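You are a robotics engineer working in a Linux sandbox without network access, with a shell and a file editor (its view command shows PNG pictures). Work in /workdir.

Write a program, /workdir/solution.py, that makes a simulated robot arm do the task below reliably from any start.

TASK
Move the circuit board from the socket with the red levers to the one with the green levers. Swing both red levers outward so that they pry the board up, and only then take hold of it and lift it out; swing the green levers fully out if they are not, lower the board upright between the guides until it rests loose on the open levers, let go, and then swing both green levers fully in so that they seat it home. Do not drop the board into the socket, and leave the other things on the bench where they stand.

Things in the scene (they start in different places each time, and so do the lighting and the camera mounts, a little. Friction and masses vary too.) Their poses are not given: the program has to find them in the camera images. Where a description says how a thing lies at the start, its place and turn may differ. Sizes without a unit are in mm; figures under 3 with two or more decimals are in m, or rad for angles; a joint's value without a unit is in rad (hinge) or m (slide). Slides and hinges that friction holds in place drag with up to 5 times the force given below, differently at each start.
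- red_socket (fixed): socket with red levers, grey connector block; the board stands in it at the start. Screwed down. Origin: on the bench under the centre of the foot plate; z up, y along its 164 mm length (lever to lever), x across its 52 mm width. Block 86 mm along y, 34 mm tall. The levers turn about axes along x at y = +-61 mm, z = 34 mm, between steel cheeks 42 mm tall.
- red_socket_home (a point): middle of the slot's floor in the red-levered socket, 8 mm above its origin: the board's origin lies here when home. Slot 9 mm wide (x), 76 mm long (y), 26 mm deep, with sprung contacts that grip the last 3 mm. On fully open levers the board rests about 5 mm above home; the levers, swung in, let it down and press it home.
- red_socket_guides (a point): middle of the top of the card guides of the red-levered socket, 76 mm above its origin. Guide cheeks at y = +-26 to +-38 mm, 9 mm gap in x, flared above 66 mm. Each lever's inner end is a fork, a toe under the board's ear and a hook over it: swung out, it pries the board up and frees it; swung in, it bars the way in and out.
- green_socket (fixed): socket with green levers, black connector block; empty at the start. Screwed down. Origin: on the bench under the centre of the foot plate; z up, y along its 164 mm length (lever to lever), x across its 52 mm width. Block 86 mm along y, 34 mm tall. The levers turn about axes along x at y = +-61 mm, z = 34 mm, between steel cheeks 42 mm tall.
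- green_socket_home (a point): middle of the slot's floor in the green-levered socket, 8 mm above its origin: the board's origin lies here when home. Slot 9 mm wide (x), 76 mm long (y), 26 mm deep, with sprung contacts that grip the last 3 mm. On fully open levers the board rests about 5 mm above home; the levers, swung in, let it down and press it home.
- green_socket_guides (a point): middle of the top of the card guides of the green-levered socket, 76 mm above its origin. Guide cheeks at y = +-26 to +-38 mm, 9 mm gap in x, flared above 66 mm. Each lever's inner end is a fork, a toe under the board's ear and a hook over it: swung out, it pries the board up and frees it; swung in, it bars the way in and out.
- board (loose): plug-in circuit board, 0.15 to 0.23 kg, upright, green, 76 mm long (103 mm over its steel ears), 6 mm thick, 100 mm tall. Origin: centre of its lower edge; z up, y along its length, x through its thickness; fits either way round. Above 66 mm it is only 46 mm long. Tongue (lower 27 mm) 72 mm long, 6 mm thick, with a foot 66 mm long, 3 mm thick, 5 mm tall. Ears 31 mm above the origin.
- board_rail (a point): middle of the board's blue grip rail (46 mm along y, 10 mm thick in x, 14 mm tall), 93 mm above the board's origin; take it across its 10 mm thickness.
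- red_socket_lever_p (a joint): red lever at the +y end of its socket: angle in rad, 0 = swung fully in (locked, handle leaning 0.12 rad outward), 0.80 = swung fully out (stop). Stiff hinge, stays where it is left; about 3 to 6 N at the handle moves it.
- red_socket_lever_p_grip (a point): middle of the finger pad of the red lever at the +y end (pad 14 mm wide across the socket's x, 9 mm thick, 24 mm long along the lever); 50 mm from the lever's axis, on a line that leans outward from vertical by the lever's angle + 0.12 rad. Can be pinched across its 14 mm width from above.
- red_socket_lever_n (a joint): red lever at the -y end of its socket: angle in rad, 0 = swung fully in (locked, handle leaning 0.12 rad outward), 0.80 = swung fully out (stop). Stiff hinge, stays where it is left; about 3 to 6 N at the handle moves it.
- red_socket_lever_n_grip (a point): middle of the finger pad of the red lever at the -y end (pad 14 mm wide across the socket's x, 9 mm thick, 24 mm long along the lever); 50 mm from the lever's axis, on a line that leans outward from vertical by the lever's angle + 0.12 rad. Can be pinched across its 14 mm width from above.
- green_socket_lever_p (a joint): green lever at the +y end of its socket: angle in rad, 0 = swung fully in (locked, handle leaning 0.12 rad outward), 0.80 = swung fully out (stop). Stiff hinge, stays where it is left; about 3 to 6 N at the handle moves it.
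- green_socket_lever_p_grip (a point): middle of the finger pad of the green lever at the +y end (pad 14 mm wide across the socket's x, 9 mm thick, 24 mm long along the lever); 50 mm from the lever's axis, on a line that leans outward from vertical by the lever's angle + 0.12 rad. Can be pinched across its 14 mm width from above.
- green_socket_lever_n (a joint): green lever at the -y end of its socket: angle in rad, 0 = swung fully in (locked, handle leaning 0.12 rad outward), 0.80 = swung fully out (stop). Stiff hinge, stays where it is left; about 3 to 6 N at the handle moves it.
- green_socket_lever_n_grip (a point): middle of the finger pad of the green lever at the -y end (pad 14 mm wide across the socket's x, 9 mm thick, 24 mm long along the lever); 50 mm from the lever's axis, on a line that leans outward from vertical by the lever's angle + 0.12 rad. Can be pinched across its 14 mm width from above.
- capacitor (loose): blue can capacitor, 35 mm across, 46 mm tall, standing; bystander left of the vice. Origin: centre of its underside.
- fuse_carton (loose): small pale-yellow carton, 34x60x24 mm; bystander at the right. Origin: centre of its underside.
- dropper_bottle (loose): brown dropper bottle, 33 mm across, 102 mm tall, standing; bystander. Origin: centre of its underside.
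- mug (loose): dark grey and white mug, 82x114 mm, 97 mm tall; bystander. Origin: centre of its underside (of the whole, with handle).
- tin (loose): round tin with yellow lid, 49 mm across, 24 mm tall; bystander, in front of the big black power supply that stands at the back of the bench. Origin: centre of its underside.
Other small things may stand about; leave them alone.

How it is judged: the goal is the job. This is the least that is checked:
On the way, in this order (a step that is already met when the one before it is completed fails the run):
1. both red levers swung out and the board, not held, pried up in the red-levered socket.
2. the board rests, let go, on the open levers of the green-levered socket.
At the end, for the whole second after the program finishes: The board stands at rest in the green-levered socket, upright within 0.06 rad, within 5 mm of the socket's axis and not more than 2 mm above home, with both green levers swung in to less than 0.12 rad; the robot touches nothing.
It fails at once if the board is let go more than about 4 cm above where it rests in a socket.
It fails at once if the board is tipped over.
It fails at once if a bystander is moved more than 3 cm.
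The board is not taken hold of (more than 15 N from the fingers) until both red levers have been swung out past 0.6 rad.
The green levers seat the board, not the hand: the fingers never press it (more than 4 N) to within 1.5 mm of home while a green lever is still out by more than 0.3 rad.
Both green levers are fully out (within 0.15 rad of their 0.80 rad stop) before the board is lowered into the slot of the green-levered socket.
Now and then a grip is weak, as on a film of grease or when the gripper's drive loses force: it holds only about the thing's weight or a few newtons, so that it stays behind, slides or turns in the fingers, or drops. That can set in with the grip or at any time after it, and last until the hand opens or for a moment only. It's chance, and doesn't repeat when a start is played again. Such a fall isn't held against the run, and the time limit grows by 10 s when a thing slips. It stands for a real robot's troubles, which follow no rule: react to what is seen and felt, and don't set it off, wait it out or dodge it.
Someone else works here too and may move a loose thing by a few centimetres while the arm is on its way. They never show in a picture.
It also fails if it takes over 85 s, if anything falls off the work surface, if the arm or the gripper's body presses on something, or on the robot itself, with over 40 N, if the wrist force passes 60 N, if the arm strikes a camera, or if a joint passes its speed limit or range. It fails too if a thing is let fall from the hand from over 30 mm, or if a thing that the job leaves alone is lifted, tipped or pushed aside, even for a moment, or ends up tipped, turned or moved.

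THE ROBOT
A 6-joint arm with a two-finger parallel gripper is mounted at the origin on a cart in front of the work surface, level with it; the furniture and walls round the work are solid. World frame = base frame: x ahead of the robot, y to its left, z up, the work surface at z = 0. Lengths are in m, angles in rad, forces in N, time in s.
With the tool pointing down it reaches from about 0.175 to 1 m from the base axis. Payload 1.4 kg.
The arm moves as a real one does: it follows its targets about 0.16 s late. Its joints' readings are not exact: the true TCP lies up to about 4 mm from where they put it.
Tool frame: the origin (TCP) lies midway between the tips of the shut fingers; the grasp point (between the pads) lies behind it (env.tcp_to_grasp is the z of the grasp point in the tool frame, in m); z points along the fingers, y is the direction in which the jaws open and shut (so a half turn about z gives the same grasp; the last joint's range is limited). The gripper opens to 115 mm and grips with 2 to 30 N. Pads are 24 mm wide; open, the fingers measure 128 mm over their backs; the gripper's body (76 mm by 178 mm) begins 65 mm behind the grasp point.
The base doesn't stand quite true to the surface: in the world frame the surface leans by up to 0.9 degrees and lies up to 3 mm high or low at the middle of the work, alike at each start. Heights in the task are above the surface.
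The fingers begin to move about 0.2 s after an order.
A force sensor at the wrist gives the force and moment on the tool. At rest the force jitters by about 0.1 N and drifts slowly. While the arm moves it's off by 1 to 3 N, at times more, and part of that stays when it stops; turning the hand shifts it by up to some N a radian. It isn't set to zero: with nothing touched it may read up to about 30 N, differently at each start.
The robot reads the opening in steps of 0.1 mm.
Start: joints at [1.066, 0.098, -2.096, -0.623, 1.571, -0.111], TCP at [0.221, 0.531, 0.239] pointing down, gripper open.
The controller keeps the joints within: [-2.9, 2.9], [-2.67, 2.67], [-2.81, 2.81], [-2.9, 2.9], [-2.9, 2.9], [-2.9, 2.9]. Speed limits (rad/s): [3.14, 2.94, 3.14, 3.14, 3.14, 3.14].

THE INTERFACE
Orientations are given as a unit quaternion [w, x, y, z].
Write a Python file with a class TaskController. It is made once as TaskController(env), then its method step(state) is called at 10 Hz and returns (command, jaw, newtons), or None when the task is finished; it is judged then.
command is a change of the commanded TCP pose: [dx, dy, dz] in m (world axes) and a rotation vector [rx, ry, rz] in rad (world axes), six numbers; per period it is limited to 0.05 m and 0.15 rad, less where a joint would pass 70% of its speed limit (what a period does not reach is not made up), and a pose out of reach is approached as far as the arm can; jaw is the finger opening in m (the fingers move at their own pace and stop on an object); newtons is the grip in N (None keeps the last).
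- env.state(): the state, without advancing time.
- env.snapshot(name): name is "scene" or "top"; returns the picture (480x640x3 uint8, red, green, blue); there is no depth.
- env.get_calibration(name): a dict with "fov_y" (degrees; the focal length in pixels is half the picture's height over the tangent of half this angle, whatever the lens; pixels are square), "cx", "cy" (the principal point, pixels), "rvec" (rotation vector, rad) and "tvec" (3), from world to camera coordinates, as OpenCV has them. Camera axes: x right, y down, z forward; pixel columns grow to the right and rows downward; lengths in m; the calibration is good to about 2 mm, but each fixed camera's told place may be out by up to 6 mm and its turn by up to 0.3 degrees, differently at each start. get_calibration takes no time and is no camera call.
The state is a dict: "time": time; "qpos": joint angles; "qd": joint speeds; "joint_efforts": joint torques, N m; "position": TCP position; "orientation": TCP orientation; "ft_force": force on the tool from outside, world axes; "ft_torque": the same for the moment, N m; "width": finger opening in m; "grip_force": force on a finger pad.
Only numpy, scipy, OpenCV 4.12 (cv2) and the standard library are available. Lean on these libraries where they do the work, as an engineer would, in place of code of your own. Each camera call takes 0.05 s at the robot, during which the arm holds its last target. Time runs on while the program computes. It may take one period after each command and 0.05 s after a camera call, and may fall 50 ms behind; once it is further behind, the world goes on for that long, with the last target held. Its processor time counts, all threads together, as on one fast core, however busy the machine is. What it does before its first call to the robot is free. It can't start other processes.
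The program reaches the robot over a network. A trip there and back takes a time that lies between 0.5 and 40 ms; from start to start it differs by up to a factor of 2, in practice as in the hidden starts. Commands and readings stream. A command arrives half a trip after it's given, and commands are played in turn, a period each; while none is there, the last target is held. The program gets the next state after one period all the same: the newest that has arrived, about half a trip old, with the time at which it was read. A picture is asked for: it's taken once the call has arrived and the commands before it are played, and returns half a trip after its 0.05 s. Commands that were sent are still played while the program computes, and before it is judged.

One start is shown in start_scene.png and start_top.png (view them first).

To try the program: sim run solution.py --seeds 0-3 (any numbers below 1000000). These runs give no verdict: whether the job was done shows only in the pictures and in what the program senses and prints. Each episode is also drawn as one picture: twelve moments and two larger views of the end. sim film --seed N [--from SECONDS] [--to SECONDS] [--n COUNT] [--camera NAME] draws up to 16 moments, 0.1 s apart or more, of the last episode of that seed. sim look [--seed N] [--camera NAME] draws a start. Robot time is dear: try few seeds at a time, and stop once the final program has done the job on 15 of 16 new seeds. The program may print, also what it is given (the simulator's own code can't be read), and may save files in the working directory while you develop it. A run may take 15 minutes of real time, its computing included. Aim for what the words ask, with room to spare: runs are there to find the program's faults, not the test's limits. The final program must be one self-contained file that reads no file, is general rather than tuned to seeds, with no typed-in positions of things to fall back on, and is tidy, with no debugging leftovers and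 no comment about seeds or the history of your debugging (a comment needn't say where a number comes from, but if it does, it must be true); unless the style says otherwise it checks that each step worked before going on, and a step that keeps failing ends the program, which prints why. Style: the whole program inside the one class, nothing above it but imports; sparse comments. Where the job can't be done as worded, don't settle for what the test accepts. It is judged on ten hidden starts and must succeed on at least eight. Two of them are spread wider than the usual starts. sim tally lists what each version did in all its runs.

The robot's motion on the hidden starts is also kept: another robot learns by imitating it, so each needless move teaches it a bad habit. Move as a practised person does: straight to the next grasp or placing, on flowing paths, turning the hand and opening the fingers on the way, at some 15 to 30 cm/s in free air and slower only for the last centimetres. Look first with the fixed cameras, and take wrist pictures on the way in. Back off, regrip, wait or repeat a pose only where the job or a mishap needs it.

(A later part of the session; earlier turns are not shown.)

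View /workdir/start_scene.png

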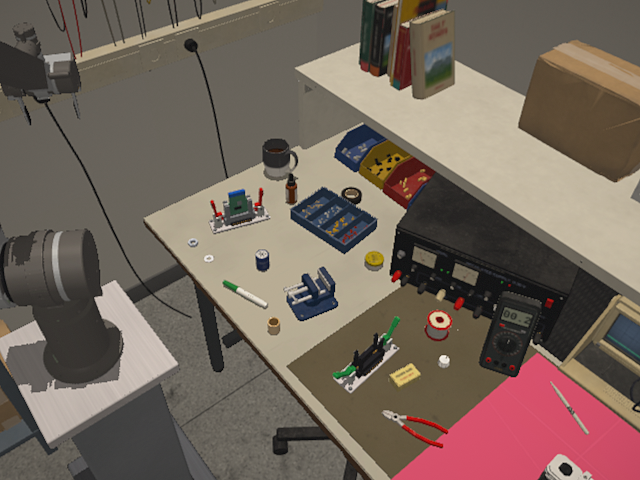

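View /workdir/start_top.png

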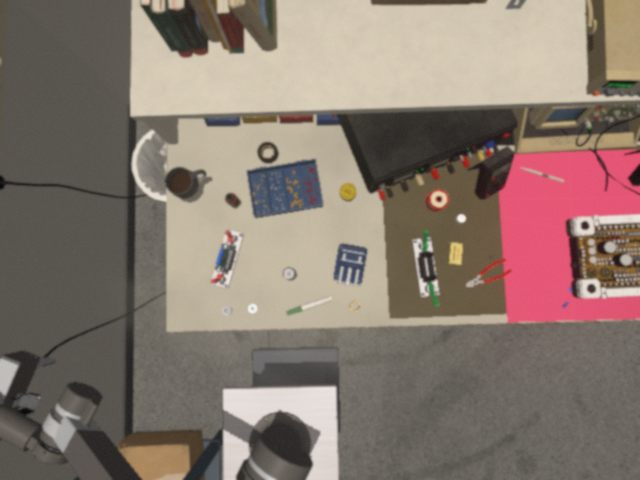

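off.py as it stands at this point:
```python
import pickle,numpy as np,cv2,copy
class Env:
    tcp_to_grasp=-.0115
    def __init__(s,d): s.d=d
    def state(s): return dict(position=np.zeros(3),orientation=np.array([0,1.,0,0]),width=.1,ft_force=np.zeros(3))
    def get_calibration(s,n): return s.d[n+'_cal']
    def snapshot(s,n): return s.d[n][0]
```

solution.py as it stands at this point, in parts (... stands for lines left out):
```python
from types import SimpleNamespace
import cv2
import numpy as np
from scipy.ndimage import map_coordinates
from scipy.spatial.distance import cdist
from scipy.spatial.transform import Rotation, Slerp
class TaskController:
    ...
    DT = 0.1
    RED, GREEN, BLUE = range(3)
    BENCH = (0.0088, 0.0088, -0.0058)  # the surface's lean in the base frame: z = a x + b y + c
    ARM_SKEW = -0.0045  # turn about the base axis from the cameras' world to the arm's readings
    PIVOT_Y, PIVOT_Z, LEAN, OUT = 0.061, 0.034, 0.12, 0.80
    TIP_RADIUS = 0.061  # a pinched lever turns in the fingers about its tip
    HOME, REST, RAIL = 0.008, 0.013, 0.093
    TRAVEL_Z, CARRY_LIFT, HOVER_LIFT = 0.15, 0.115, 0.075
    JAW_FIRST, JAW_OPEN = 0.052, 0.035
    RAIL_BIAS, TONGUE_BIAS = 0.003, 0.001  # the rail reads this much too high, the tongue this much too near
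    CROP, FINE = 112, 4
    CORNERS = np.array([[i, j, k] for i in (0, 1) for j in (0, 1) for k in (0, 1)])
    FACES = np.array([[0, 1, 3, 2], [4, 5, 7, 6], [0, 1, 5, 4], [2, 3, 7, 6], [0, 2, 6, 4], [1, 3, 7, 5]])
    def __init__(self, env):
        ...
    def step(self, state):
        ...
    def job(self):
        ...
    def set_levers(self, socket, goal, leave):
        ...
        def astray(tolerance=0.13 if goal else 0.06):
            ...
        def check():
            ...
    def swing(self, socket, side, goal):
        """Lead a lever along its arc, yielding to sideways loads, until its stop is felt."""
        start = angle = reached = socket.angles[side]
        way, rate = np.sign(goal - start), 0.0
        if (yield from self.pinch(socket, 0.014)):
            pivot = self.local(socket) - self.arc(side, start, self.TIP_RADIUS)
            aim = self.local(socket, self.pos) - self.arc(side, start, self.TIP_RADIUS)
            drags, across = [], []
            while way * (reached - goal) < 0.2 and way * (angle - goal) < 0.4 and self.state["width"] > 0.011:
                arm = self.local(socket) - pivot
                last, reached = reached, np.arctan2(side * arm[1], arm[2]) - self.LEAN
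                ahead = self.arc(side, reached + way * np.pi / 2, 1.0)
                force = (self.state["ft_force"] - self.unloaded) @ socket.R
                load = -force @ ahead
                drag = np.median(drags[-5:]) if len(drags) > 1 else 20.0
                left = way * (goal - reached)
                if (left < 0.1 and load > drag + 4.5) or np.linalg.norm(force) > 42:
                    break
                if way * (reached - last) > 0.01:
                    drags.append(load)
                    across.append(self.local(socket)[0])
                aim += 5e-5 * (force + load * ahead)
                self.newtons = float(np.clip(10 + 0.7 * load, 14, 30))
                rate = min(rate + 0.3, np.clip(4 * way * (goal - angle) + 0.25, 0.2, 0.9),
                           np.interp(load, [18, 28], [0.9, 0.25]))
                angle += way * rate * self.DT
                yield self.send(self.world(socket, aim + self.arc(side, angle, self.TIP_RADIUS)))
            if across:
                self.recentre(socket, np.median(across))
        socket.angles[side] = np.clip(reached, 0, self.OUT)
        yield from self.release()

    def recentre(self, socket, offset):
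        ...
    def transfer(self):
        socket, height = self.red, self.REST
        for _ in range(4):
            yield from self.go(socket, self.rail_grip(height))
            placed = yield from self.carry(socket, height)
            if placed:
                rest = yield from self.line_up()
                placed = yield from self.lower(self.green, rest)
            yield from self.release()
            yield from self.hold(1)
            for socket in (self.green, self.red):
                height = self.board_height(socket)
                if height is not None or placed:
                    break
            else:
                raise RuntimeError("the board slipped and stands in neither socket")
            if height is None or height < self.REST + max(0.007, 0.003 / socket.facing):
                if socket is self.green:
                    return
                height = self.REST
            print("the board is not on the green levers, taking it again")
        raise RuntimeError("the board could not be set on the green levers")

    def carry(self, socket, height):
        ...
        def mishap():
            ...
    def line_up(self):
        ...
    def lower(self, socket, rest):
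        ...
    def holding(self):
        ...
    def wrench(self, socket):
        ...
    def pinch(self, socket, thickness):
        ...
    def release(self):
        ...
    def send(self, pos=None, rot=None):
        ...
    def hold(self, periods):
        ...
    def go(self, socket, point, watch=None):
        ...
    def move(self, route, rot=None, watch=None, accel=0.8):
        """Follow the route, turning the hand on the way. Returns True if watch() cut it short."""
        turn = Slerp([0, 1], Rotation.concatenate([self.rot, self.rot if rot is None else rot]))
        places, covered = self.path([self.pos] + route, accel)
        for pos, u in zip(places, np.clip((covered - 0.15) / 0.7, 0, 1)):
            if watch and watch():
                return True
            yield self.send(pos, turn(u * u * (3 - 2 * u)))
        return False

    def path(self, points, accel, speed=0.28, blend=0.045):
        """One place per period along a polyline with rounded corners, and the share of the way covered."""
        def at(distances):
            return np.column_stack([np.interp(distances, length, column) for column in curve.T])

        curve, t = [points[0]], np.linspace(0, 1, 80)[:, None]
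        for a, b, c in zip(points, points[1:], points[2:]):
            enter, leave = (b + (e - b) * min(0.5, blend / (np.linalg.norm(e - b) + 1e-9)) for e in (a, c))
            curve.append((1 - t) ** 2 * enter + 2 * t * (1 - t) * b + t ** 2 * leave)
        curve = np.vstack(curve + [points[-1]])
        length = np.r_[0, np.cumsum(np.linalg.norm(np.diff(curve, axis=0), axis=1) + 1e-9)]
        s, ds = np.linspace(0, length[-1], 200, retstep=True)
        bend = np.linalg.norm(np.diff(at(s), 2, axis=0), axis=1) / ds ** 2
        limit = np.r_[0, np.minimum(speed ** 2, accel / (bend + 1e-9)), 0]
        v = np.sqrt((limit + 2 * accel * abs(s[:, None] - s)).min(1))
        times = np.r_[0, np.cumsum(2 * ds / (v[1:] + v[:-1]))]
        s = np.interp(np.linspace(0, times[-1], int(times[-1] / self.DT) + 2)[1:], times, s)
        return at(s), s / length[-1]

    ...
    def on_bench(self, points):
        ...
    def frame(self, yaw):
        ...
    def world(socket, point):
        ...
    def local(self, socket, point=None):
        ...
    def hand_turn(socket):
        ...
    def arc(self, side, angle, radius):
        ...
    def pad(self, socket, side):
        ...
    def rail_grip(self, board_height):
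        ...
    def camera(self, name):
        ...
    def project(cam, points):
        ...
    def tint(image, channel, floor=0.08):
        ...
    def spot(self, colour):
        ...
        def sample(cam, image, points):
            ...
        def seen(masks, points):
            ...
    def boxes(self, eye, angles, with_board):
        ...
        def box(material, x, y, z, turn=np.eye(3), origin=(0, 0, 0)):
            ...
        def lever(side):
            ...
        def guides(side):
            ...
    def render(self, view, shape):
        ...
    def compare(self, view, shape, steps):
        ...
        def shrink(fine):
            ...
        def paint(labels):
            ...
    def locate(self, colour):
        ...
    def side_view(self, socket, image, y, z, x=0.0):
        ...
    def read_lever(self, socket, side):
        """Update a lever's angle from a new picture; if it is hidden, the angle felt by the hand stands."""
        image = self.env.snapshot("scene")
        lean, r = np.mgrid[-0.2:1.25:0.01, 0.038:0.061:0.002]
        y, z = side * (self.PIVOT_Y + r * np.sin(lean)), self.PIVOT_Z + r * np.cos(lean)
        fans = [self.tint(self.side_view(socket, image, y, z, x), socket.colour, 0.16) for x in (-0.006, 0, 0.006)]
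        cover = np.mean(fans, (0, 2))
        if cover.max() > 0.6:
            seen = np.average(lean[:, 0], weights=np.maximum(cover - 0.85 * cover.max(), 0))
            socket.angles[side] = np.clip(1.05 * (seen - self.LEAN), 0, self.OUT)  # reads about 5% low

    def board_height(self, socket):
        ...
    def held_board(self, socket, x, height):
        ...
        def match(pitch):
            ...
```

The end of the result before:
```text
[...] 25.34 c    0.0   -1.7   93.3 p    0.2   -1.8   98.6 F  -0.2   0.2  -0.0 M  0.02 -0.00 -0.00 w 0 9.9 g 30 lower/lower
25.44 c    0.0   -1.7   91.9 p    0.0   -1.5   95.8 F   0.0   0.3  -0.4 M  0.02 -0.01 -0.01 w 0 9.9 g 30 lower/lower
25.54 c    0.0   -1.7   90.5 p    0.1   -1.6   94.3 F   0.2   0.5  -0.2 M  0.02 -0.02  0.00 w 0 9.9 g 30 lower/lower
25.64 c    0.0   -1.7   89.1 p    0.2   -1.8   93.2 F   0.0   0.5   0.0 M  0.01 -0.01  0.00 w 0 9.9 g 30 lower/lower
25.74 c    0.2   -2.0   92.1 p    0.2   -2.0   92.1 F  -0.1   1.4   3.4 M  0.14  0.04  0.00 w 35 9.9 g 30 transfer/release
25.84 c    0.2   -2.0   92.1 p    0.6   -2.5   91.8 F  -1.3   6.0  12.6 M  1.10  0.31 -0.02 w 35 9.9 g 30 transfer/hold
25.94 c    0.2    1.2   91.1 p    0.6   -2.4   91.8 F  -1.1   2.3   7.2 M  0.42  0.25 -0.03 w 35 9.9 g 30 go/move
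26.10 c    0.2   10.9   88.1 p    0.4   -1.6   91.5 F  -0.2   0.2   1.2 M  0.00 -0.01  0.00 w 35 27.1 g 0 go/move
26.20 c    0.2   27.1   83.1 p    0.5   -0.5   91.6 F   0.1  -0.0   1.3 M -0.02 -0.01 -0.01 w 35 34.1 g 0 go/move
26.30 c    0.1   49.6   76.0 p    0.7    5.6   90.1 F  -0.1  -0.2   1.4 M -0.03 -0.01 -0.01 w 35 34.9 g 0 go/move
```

```bash
cd /workdir; python3 - <<'E'
s=open('solution.py').read()
a="""            yield from self.release()
            yield from self.hold(1)
"""
assert s.count(a)==1
s=s.replace(a,a.replace("hold(1)","hold(1 if placed else 4)"))
s=s.replace("# reads about 5% low","# the raw reading is about 5% low")
open('solution.py','w').write(s)
E
awk 'length>120' solution.py; sed -n 1,215p solution.py; sim run solution.py --seeds 2000-2015 --film | sed 's/(forces.*limit)//' | grep -v printed; sim tally | tail -2
```

```text
from types import SimpleNamespace

import cv2
import numpy as np
from scipy.ndimage import map_coordinates
from scipy.spatial.distance import cdist
from scipy.spatial.transform import Rotation, Slerp


class TaskController:
    """Open the green levers, pry the board up with the red ones, carry it over and seat it.

    The cameras place each socket to a few millimetres; pinching its levers then centres the hand on it.
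    """

    DT = 0.1
    RED, GREEN, BLUE = range(3)
    BENCH = (0.0088, 0.0088, -0.0058)  # the surface's lean in the base frame: z = a x + b y + c
    ARM_SKEW = -0.0045  # turn about the base axis from the cameras' world to the arm's readings
    PIVOT_Y, PIVOT_Z, LEAN, OUT = 0.061, 0.034, 0.12, 0.80
    TIP_RADIUS = 0.061  # a pinched lever turns in the fingers about its tip
    HOME, REST, RAIL = 0.008, 0.013, 0.093
    TRAVEL_Z, CARRY_LIFT, HOVER_LIFT = 0.15, 0.115, 0.075
    JAW_FIRST, JAW_OPEN = 0.052, 0.035
    RAIL_BIAS, TONGUE_BIAS = 0.003, 0.001  # the rail reads this much too high, the tongue this much too near
    CROP, FINE = 112, 4
    CORNERS = np.array([[i, j, k] for i in (0, 1) for j in (0, 1) for k in (0, 1)])
    FACES = np.array([[0, 1, 3, 2], [4, 5, 7, 6], [0, 1, 5, 4], [2, 3, 7, 6], [0, 2, 6, 4], [1, 3, 7, 5]])

    def __init__(self, env):
        cv2.setNumThreads(1)
        self.env = env
        self.state = env.state()
        self.pos = np.array(self.state["position"])
        self.rot = Rotation.from_quat(np.roll(self.state["orientation"], -1))
        self.jaw, self.newtons = self.JAW_FIRST, 10.0
        self.unloaded = np.array(self.state["ft_force"])
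        self.plan = self.job()

    def step(self, state):
        self.state = state
        try:
            return next(self.plan, None)
        except RuntimeError as why:
            print("stopped:", why)
            return None

    # The job

    def job(self):
        self.cams = [self.camera("scene"), self.camera("top")]
        red, green = self.red, self.green = self.locate(self.RED), self.locate(self.GREEN)
        yield from self.set_levers(green, self.OUT, lambda watch: self.go(red, self.pad(red, red.far), watch))
        yield from self.set_levers(red, self.OUT, lambda watch: self.go(red, self.rail_grip(self.REST), watch))
        yield from self.transfer()
        yield from self.set_levers(green, 0.0, lambda watch: self.move([self.pos + [0, 0, 0.08]], watch=watch))
        height = self.board_height(green)
        if height is None or height > self.HOME + 0.006:
            raise RuntimeError("the green levers are in, but the board is not seen at home")
        print("board seated")

    def set_levers(self, socket, goal, leave):
        """Swing both levers to goal, then leave. Each is looked at once the hand no longer hides it."""
        def astray(tolerance=0.13 if goal else 0.06):
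            return [side for side in order if np.sign(goal - 0.4) * (goal - socket.angles[side]) > tolerance]

        def check():
            while unchecked:
                self.read_lever(socket, unchecked.pop())
            return bool(astray())

        order = (socket.far, -socket.far) if socket is self.red else (-socket.far, socket.far)
        todo, unchecked = astray(0.02), []
        if not todo:
            return
        for _ in range(4):
            for side in todo:
                yield from self.go(socket, self.pad(socket, side))
                yield from self.swing(socket, side, goal)
                check()
                unchecked.append(side)
            cut_short = yield from leave(lambda: self.local(socket)[2] > 0.135 and check())
            if not (cut_short or check()):
                return
            todo = astray()
            print("a lever fell short, swinging it again")
        raise RuntimeError("a lever will not swing " + ("out" if goal else "in"))

    def swing(self, socket, side, goal):
        """Lead a lever along its arc, yielding to sideways loads, until its stop is felt."""
        start = angle = reached = socket.angles[side]
        way, rate = np.sign(goal - start), 0.0
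        if (yield from self.pinch(socket, 0.014)):
            pivot = self.local(socket) - self.arc(side, start, self.TIP_RADIUS)
            aim = self.local(socket, self.pos) - self.arc(side, start, self.TIP_RADIUS)
            drags, across = [], []
            while way * (reached - goal) < 0.2 and way * (angle - goal) < 0.4 and self.state["width"] > 0.011:
                arm = self.local(socket) - pivot
                last, reached = reached, np.arctan2(side * arm[1], arm[2]) - self.LEAN
                ahead = self.arc(side, reached + way * np.pi / 2, 1.0)
                force = (self.state["ft_force"] - self.unloaded) @ socket.R
                load = -force @ ahead
                drag = np.median(drags[-5:]) if len(drags) > 1 else 20.0
                left = way * (goal - reached)
                if (left < 0.1 and load > drag + 4.5) or np.linalg.norm(force) > 42:
                    break
                if way * (reached - last) > 0.01:
                    drags.append(load)
                    across.append(self.local(socket)[0])
                aim += 5e-5 * (force + load * ahead)
                self.newtons = float(np.clip(10 + 0.7 * load, 14, 30))
                rate = min(rate + 0.3, np.clip(4 * way * (goal - angle) + 0.25, 0.2, 0.9),
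                           np.interp(load, [18, 28], [0.9, 0.25]))
                angle += way * rate * self.DT
                yield self.send(self.world(socket, aim + self.arc(side, angle, self.TIP_RADIUS)))
            if across:
                self.recentre(socket, np.median(across))
        socket.angles[side] = np.clip(reached, 0, self.OUT)
        yield from self.release()

    def recentre(self, socket, offset):
        socket.touches += 1
        for each in (self.red, self.green):
            if each is socket or not each.touches:
                each.origin = each.origin + socket.R[:, 0] * offset / socket.touches

    def transfer(self):
        socket, height = self.red, self.REST
        for _ in range(4):
            yield from self.go(socket, self.rail_grip(height))
            placed = yield from self.carry(socket, height)
            if placed:
                rest = yield from self.line_up()
                placed = yield from self.lower(self.green, rest)
            yield from self.release()
            yield from self.hold(1 if placed else 4)
            for socket in (self.green, self.red):
                height = self.board_height(socket)
                if height is not None or placed:
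                    break
            else:
                raise RuntimeError("the board slipped and stands in neither socket")
            if height is None or height < self.REST + max(0.007, 0.003 / socket.facing):
                if socket is self.green:
                    return
                height = self.REST
            print("the board is not on the green levers, taking it again")
        raise RuntimeError("the board could not be set on the green levers")

    def carry(self, socket, height):
        """Bring the board over the green guides. If it snags or the grip fades on the way up, set it back."""
        def mishap():
            rising = np.hypot(*self.local(socket, self.pos)[:2]) < 0.002
            trouble = self.state["grip_force"] < 15 or self.state["ft_force"][2] < self.unloaded[2] - 20
            return not self.holding() or (rising and trouble)

        if not (yield from self.pinch(socket, 0.010)):
            return False
        self.newtons = 30.0
        for _ in range(4):
            if self.state["grip_force"] < 20:
                yield self.send()
        high, hover = (self.rail_grip(self.REST + lift) for lift in (self.CARRY_LIFT, self.HOVER_LIFT))
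        route = [self.world(self.green, hover)]
        if socket is self.red:
            route = [self.world(socket, high), self.world(self.green, high)] + route
        if not (yield from self.move(route, self.hand_turn(self.green), mishap, accel=0.5)):
            return True
        yield from self.hold(2)
        yield from self.lower(socket, self.rail_grip(height))
        return False

    def line_up(self):
        """Look at the board over the green guides and right it. Returns the TCP's place with the board at rest."""
        socket = self.green
        for _ in range(3):
            yield from self.hold(2)
            tcp, rest = self.local(socket), self.rail_grip(self.REST)
            expected = tcp[2] - rest[2] + self.REST
            score, pitch, y, z = self.held_board(socket, tcp[0], expected)
            if score < 0.6 or socket.facing < 0.3:
                break
            if abs(pitch) < 0.05 and abs(z - expected) < 0.004:
                z = expected
            righting = Rotation.from_rotvec([-pitch if abs(pitch) >= 0.05 else 0, 0, 0])
            rest = [0, 0, self.REST] + righting.apply([0, tcp[1] - y, tcp[2] - z])
            if abs(pitch) < 0.05:
                break
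            yield from self.move([self.world(socket, rest + [0, 0, self.HOVER_LIFT])],
                                 Rotation.from_rotvec(-pitch * socket.R[:, 0]) * self.rot)
        return rest

    def lower(self, socket, rest):
        """Lower the board until the levers take its weight. Returns False if it leaves the fingers."""
        lift, speed, catches = self.local(socket, self.pos)[2] - rest[2], 0.0, 0
        free = self.wrench(socket)
        while self.holding():
            force, moment = load = self.wrench(socket) - free
            above = self.local(socket)[2] - rest[2]
            if (force[2] > 2.5 and above < 0.005) or lift < -0.007:
                return True
            if force[2] > 3.5:
                lift, speed, catches = above + 0.003, 0.0, catches + 1
                yield self.send(self.world(socket, rest + [0, 0, lift]))
                if catches > 5:
                    raise RuntimeError("the board keeps catching on the socket")
                if (self.board_height(socket) or np.inf) < self.REST + 0.004:
                    return True
                # Step away from the end that caught, some 0.27 m below the force sensor.
                rest[1] -= 0.0025 * np.sign(moment[0] - 0.27 * force[1])
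                yield from self.move([self.world(socket, rest + [0, 0, lift])])
                yield from self.hold(3)
                continue
            if np.linalg.norm(force) < 1.5:
                free += 0.3 * load
seed 2000: ran (31.02 s, 0.92 s of it while the program computed)
  peaks : {'wrist_N': 25.59, 'joint_speed': 0.31}
    board seated
seed 2001: ran (30.27 s, 0.68 s of it while the program computed)
  peaks : {'wrist_N': 29.67, 'joint_speed': 0.22}
    board seated
seed 2002: ran (30.45 s, 0.99 s of it while the program computed)
  peaks : {'wrist_N': 28.88, 'joint_speed': 0.28}
    board seated
seed 2003: ran (30.7 s, 0.65 s of it while the program computed)
  peaks : {'wrist_N': 25.89, 'joint_speed': 0.3}
    board seated
seed 2004: ran (30.71 s, 0.84 s of it while the program computed)
  peaks : {'wrist_N': 26.21, 'joint_speed': 0.29}
    board seated
seed 2005: ran (34.31 s, 0.66 s of it while the program computed)
  peaks : {'wrist_N': 29.0, 'joint_speed': 0.29}
    board seated
seed 2006: ran (32.57 s, 0.88 s of it while the program computed)
  peaks : {'wrist_N': 27.65, 'joint_speed': 0.27}
    board seated
seed 2007: ran (28.25 s, 0.67 s of it while the program computed)
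  peaks : {'wrist_N': 37.64, 'joint_speed': 0.3}
    stopped: the board keeps catching on the socket
seed 2008: ran (31.42 s, 0.67 s of it while the program computed)
  peaks : {'wrist_N': 28.32, 'joint_speed': 0.24}
    board seated
seed 2009: ran (32.69 s, 1.23 s of it while the program computed)
  peaks : {'wrist_N': 30.15, 'joint_speed': 0.32}
    board seated
seed 2010: ran (33.01 s, 0.72 s of it while the program computed)
  peaks : {'wrist_N': 34.22, 'joint_speed': 0.31}
    board seated
seed 2011: ran (31.2 s, 0.53 s of it while the program computed)
  peaks : {'wrist_N': 26.85, 'joint_speed': 0.22}
    board seated
seed 2012: ran (32.16 s, 0.68 s of it while the program computed)
  peaks : {'wrist_N': 28.77, 'joint_speed': 0.3}
    board seated
seed 2013: ran (31.16 s, 0.7 s of it while the program computed)
  peaks : {'wrist_N': 32.27, 'joint_speed': 0.24}
    board seated
seed 2014: ran (34.5 s, 0.78 s of it while the program computed)
  peaks : {'wrist_N': 31.97, 'joint_speed': 0.27}
    board seated
seed 2015: ran (27.77 s, 0.88 s of it while the program computed)
  peaks : {'wrist_N': 26.94, 'joint_speed': 0.24}
    board seated
seed 2000 drawn, picture: /workdir/pics/film_85_2000.png
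seed 2001 drawn, picture: /workdir/pics/film_85_2001.png
seed 2002 drawn, picture: /workdir/pics/film_85_2002.png
seed 2003 drawn, picture: /workdir/pics/film_85_2003.png
seed 2004 drawn, picture: /workdir/pics/film_85_2004.png
seed 2005 drawn, picture: /workdir/pics/film_85_2005.png
seed 2006 drawn, picture: /workdir/pics/film_85_2006.png
seed 2007 drawn, picture: /workdir/pics/film_85_2007.png
seed 2008 drawn, picture: /workdir/pics/film_85_2008.png
seed 2009 drawn, picture: /workdir/pics/film_85_2009.png
seed 2010 drawn, picture: /workdir/pics/film_85_2010.png
seed 2011 drawn, picture: /workdir/pics/film_85_2011.png
seed 2012 drawn, picture: /workdir/pics/film_85_2012.png
seed 2013 drawn, picture: /workdir/pics/film_85_2013.png
seed 2014 drawn, picture: /workdir/pics/film_85_2014.png
seed 2015 drawn, picture: /workdir/pics/film_85_2015.png
16 run
version 8, dev.py: 8 runs, on seeds 101,103,109-111,113-115; peak wrist force 31 N, highest fall 11 mm, largest shift of a thing to be left alone 0 mm
version 9, solution.py as it stands: 16 runs, on seeds 2000-2015; peak wrist force 38 N, highest fall 0 mm, largest shift of a thing to be left alone 0 mm
```

```bash
cd /workdir; python3 - <<'E'
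import cv2,numpy as np
T=[]
for s in range(2000,2016):
    im=cv2.imread('pics/film_85_%d.png'%s)[790:1070,740:1040];im=cv2.resize(im,None,fx=1.6,fy=1.6,interpolation=2);cv2.putText(im,str(s),(5,440),0,.7,(0,255,255),2);T.append(im)
cv2.imwrite('pics/b.png',np.vstack([np.hstack(T[i:i+4]) for i in range(0,16,4)]))
E
cp pics/film_85_2007.png pics/c.png; sim film --seed 2007 --from 17 --to 25 --n 16 --camera scene; cat solution.py dev_tail.py > dev.py; sim run dev.py --seeds 2007
```

View /workdir/pics/b.png

View /workdir/pics/c.png

```text
picture: /workdir/pics/part_1_2007.png
seed 2007: ran (28.59 s, 0.81 s of it while the program computed)
  peaks (forces smoothed over 0.04 s; joint_speed as a share of its limit): {'wrist_N': 38.99, 'joint_speed': 0.3}
  printed:
    sock [493.0, -405.0] 0.11 [0.01, 0.0] | sock [456.0, 228.0] -0.28 [0.19, 0.25] | key 0.56626
    x 0.6 | x -1.5 | lev 0.73 0.8 | lev 0.75 0.8 | x -1.6 | x 0.1 | lev 0.74 0.76 | lev 0.75 0.79 | held [0.83, -0.15] [-5.1, -0.4] | held [0.84, -0.02] [-3.0, 0.0]
    stopped: the board keeps catching on the socket
    t22.7 h 55.8 | t23.5 h 60.7 | t24.6 h 46.6 | t25.5 h 52.9 | t26.4 h 48.7
seed 2007 drawn, picture: /workdir/pics/film_86_2007.png
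1 run
```

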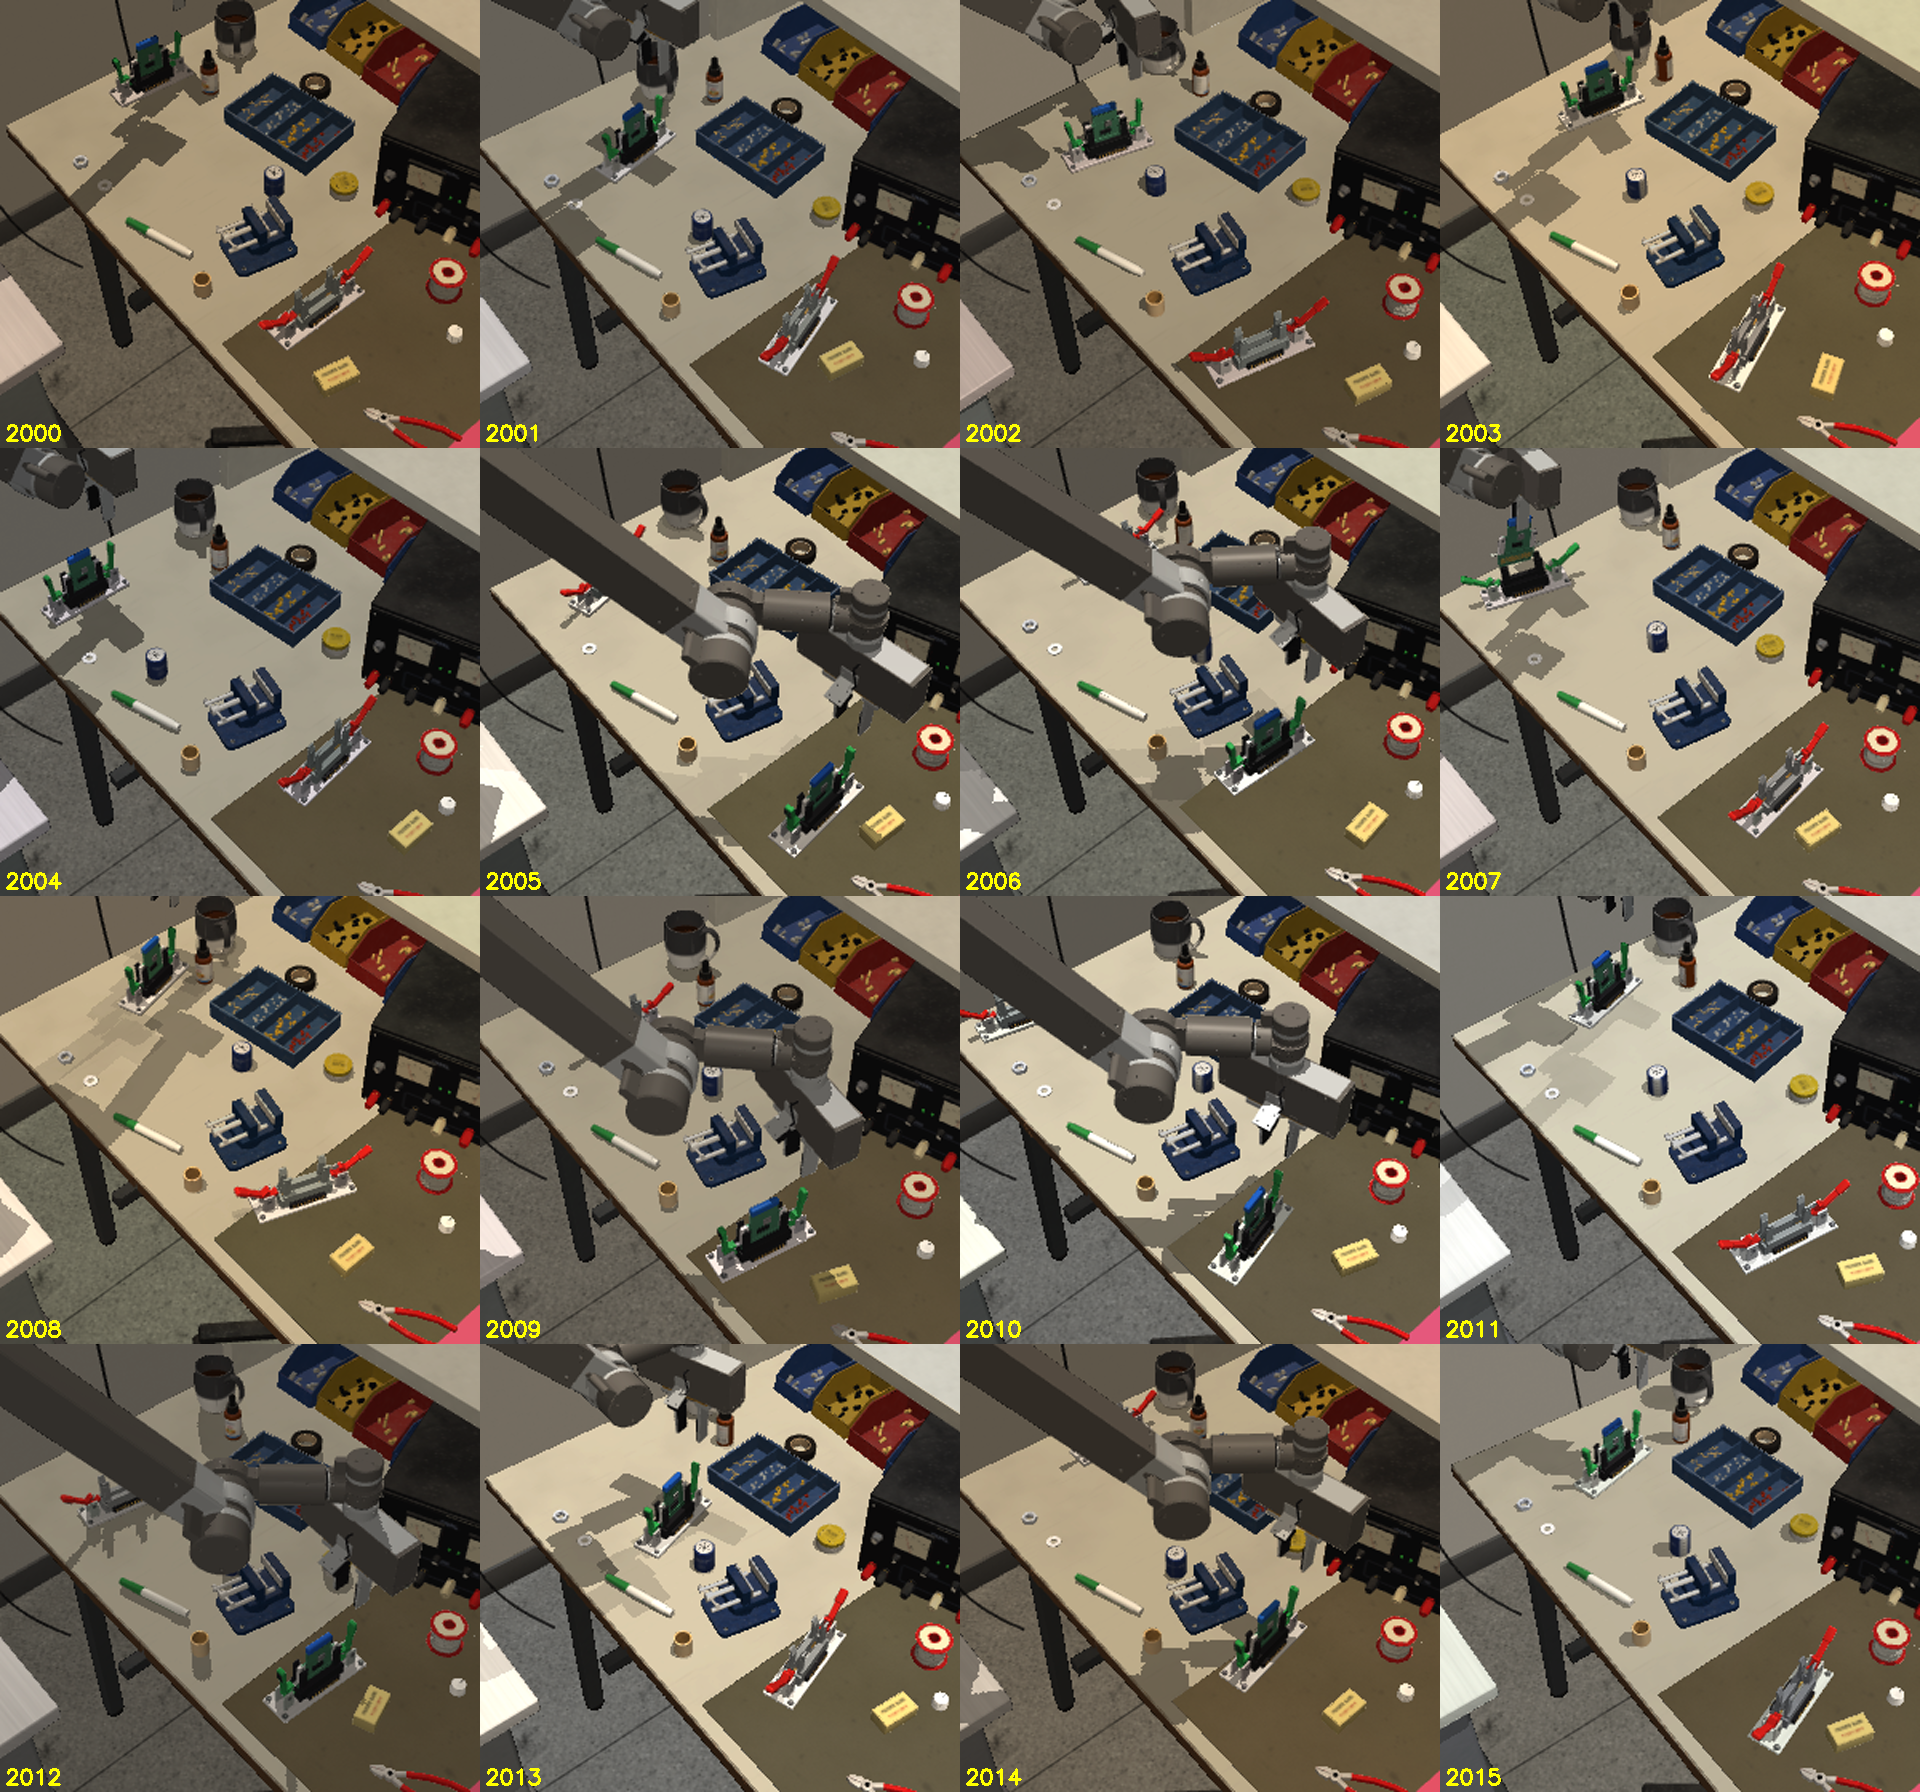

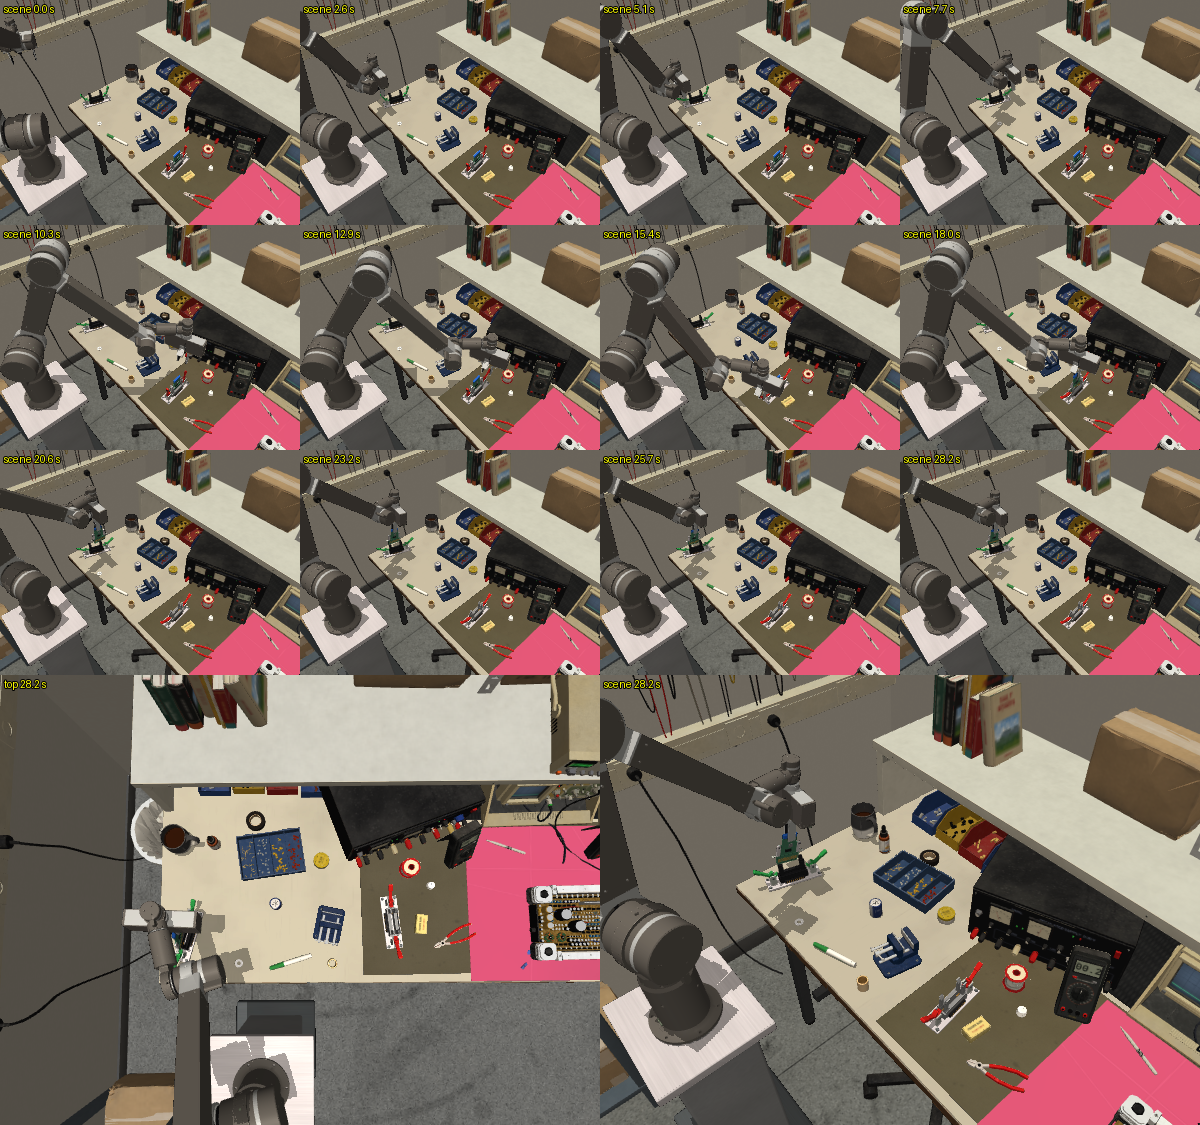

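```bash
cd /workdir; python3 - <<'E'
s=open('solution.py').read()
def rep(a,b):
    global s
    assert s.count(a)==1,a
    s=s.replace(a,b)
rep("""        turn = Slerp([0, 1], Rotation.concatenate([self.rot, self.rot if rot is None else rot]))
        places, covered = self.path([self.pos] + route, accel)
""","""        rot = self.rot if rot is None else rot
        turn = Slerp([0, 1], Rotation.concatenate([self.rot, rot]))
        places, covered = self.path([self.pos] + route, (rot * self.rot.inv()).magnitude(), accel)
""")
rep("def path(self, points, accel,","def path(self, points, turn, accel,")
rep("        bend = np.linalg","        speed = min(speed, 0.62 * length[-1] / (turn + 1e-9))  # keeps the hand's turn under 0.15 rad a period\n        bend = np.linalg")
open('solution.py','w').write(s)
E
cat > t.py <<'E'
from off import *
from solution import *
from types import SimpleNamespace as N
g=np.random.default_rng(0);m=np.zeros(2)
for i in range(300):
    c=TaskController(Env({}));c.pos=np.array([.221,.531,.239]);c.rot=Rotation.from_quat([.832,.555,0,0])
    for _ in range(2):
        k=N(origin=np.r_[g.uniform(.3,.7),g.uniform(-.5,.35),0],R=c.frame(np.pi/2+g.uniform(-.8,.8)),far=-1,angles={1:.5})
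        for cmd,*_ in c.go(k,c.pad(k,1)): m=np.maximum(m,np.linalg.norm(cmd.reshape(2,3),axis=1))
print('largest step',m)
E
python3 t.py; cat solution.py dev_tail.py > dev.py; sim run dev.py --seeds 2007;  sim run solution.py --seeds 3000-3015 --film | sed 's/(forces.*limit)//' | grep -v -e printed -e drawn; sim tally | tail -2
python3 - <<'E'
import cv2,numpy as np,glob
T=[]
for s in range(3000,3016):
    im=cv2.imread(glob.glob('/workdir/pics/film_*_%d.png'%s)[0])[790:1070,740:1040];im=cv2.resize(im,None,fx=1.6,fy=1.6,interpolation=2);cv2.putText(im,str(s),(5,440),0,.7,(0,255,255),2);T.append(im)
cv2.imwrite('/workdir/pics/b.png',np.vstack([np.hstack(T[i:i+4]) for i in range(0,16,4)]))
E
```

View /workdir/pics/b.png

```text
largest step [0.02799997 0.13272291]
seed 2007: ran (31.97 s, 0.71 s of it while the program computed)
  peaks (forces smoothed over 0.04 s; joint_speed as a share of its limit): {'wrist_N': 32.18, 'joint_speed': 0.31}
  printed:
    sock [493.0, -405.0] 0.11 [0.01, 0.0] | sock [456.0, 228.0] -0.28 [0.19, 0.25] | key 0.56626
    x 0.2 | x -0.3 | lev 0.79 0.8 | lev 0.8 0.8 | x -1.7 | x 0.3 | lev 0.8 0.76 | lev 0.79 0.79 | held [0.96, 0.0] [1.0, 0.0] | low True [0.4, -0.5, -0.3]
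    board seated
    t23.6 h 12.0 | x -0.2 | x -0.3 | lev 0.0 0.0 | lev 0.0 0.0 | t30.6 h 7.9 | T 30.6
seed 2007 drawn, picture: /workdir/pics/film_87_2007.png
1 run
seed 3000: ran (31.7 s, 1.11 s of it while the program computed)
  peaks : {'wrist_N': 29.31, 'joint_speed': 0.23}
    board seated
seed 3001: ran (31.64 s, 0.65 s of it while the program computed)
  peaks : {'wrist_N': 29.36, 'joint_speed': 0.24}
    board seated
seed 3002: ran (30.89 s, 0.8 s of it while the program computed)
  peaks : {'wrist_N': 33.96, 'joint_speed': 0.22}
    board seated
seed 3003: ran (33.85 s, 0.76 s of it while the program computed)
  peaks : {'wrist_N': 26.34, 'joint_speed': 0.26}
    board seated
seed 3004: ran (33.66 s, 0.9 s of it while the program computed)
  peaks : {'wrist_N': 29.41, 'joint_speed': 0.27}
    board seated
seed 3005: ran (30.58 s, 0.83 s of it while the program computed)
  peaks : {'wrist_N': 35.65, 'joint_speed': 0.22}
    stopped: the green levers are in, but the board is not seen at home
seed 3006: ran (30.03 s, 0.54 s of it while the program computed)
  peaks : {'wrist_N': 25.83, 'joint_speed': 0.24}
    board seated
seed 3007: ran (29.93 s, 0.68 s of it while the program computed)
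  peaks : {'wrist_N': 30.55, 'joint_speed': 0.27}
    board seated
seed 3008: ran (32.62 s, 0.92 s of it while the program computed)
  peaks : {'wrist_N': 27.18, 'joint_speed': 0.3}
    board seated
seed 3009: ran (33.6 s, 0.61 s of it while the program computed)
  peaks : {'wrist_N': 26.2, 'joint_speed': 0.27}
    board seated
seed 3010: ran (31.89 s, 0.9 s of it while the program computed)
  peaks : {'wrist_N': 24.35, 'joint_speed': 0.21}
    board seated
seed 3011: ran (34.1 s, 0.79 s of it while the program computed)
  peaks : {'wrist_N': 32.49, 'joint_speed': 0.31}
    board seated
seed 3012: ran (30.39 s, 0.7 s of it while the program computed)
  peaks : {'wrist_N': 30.51, 'joint_speed': 0.25}
    board seated
seed 3013: ran (30.64 s, 1.06 s of it while the program computed)
  peaks : {'wrist_N': 29.34, 'joint_speed': 0.22}
    board seated
seed 3014: ran (31.48 s, 0.82 s of it while the program computed)
  peaks : {'wrist_N': 27.74, 'joint_speed': 0.23}
    board seated
seed 3015: ran (31.34 s, 1.06 s of it while the program computed)
  peaks : {'wrist_N': 27.77, 'joint_speed': 0.24}
    board seated
16 run
version 11, dev.py: 1 runs, on seeds 2007; peak wrist force 32 N, highest fall 0 mm, largest shift of a thing to be left alone 0 mm
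version 12, solution.py as it stands: 16 runs, on seeds 3000-3015; peak wrist force 36 N, highest fall 0 mm, largest shift of a thing to be left alone 0 mm
```

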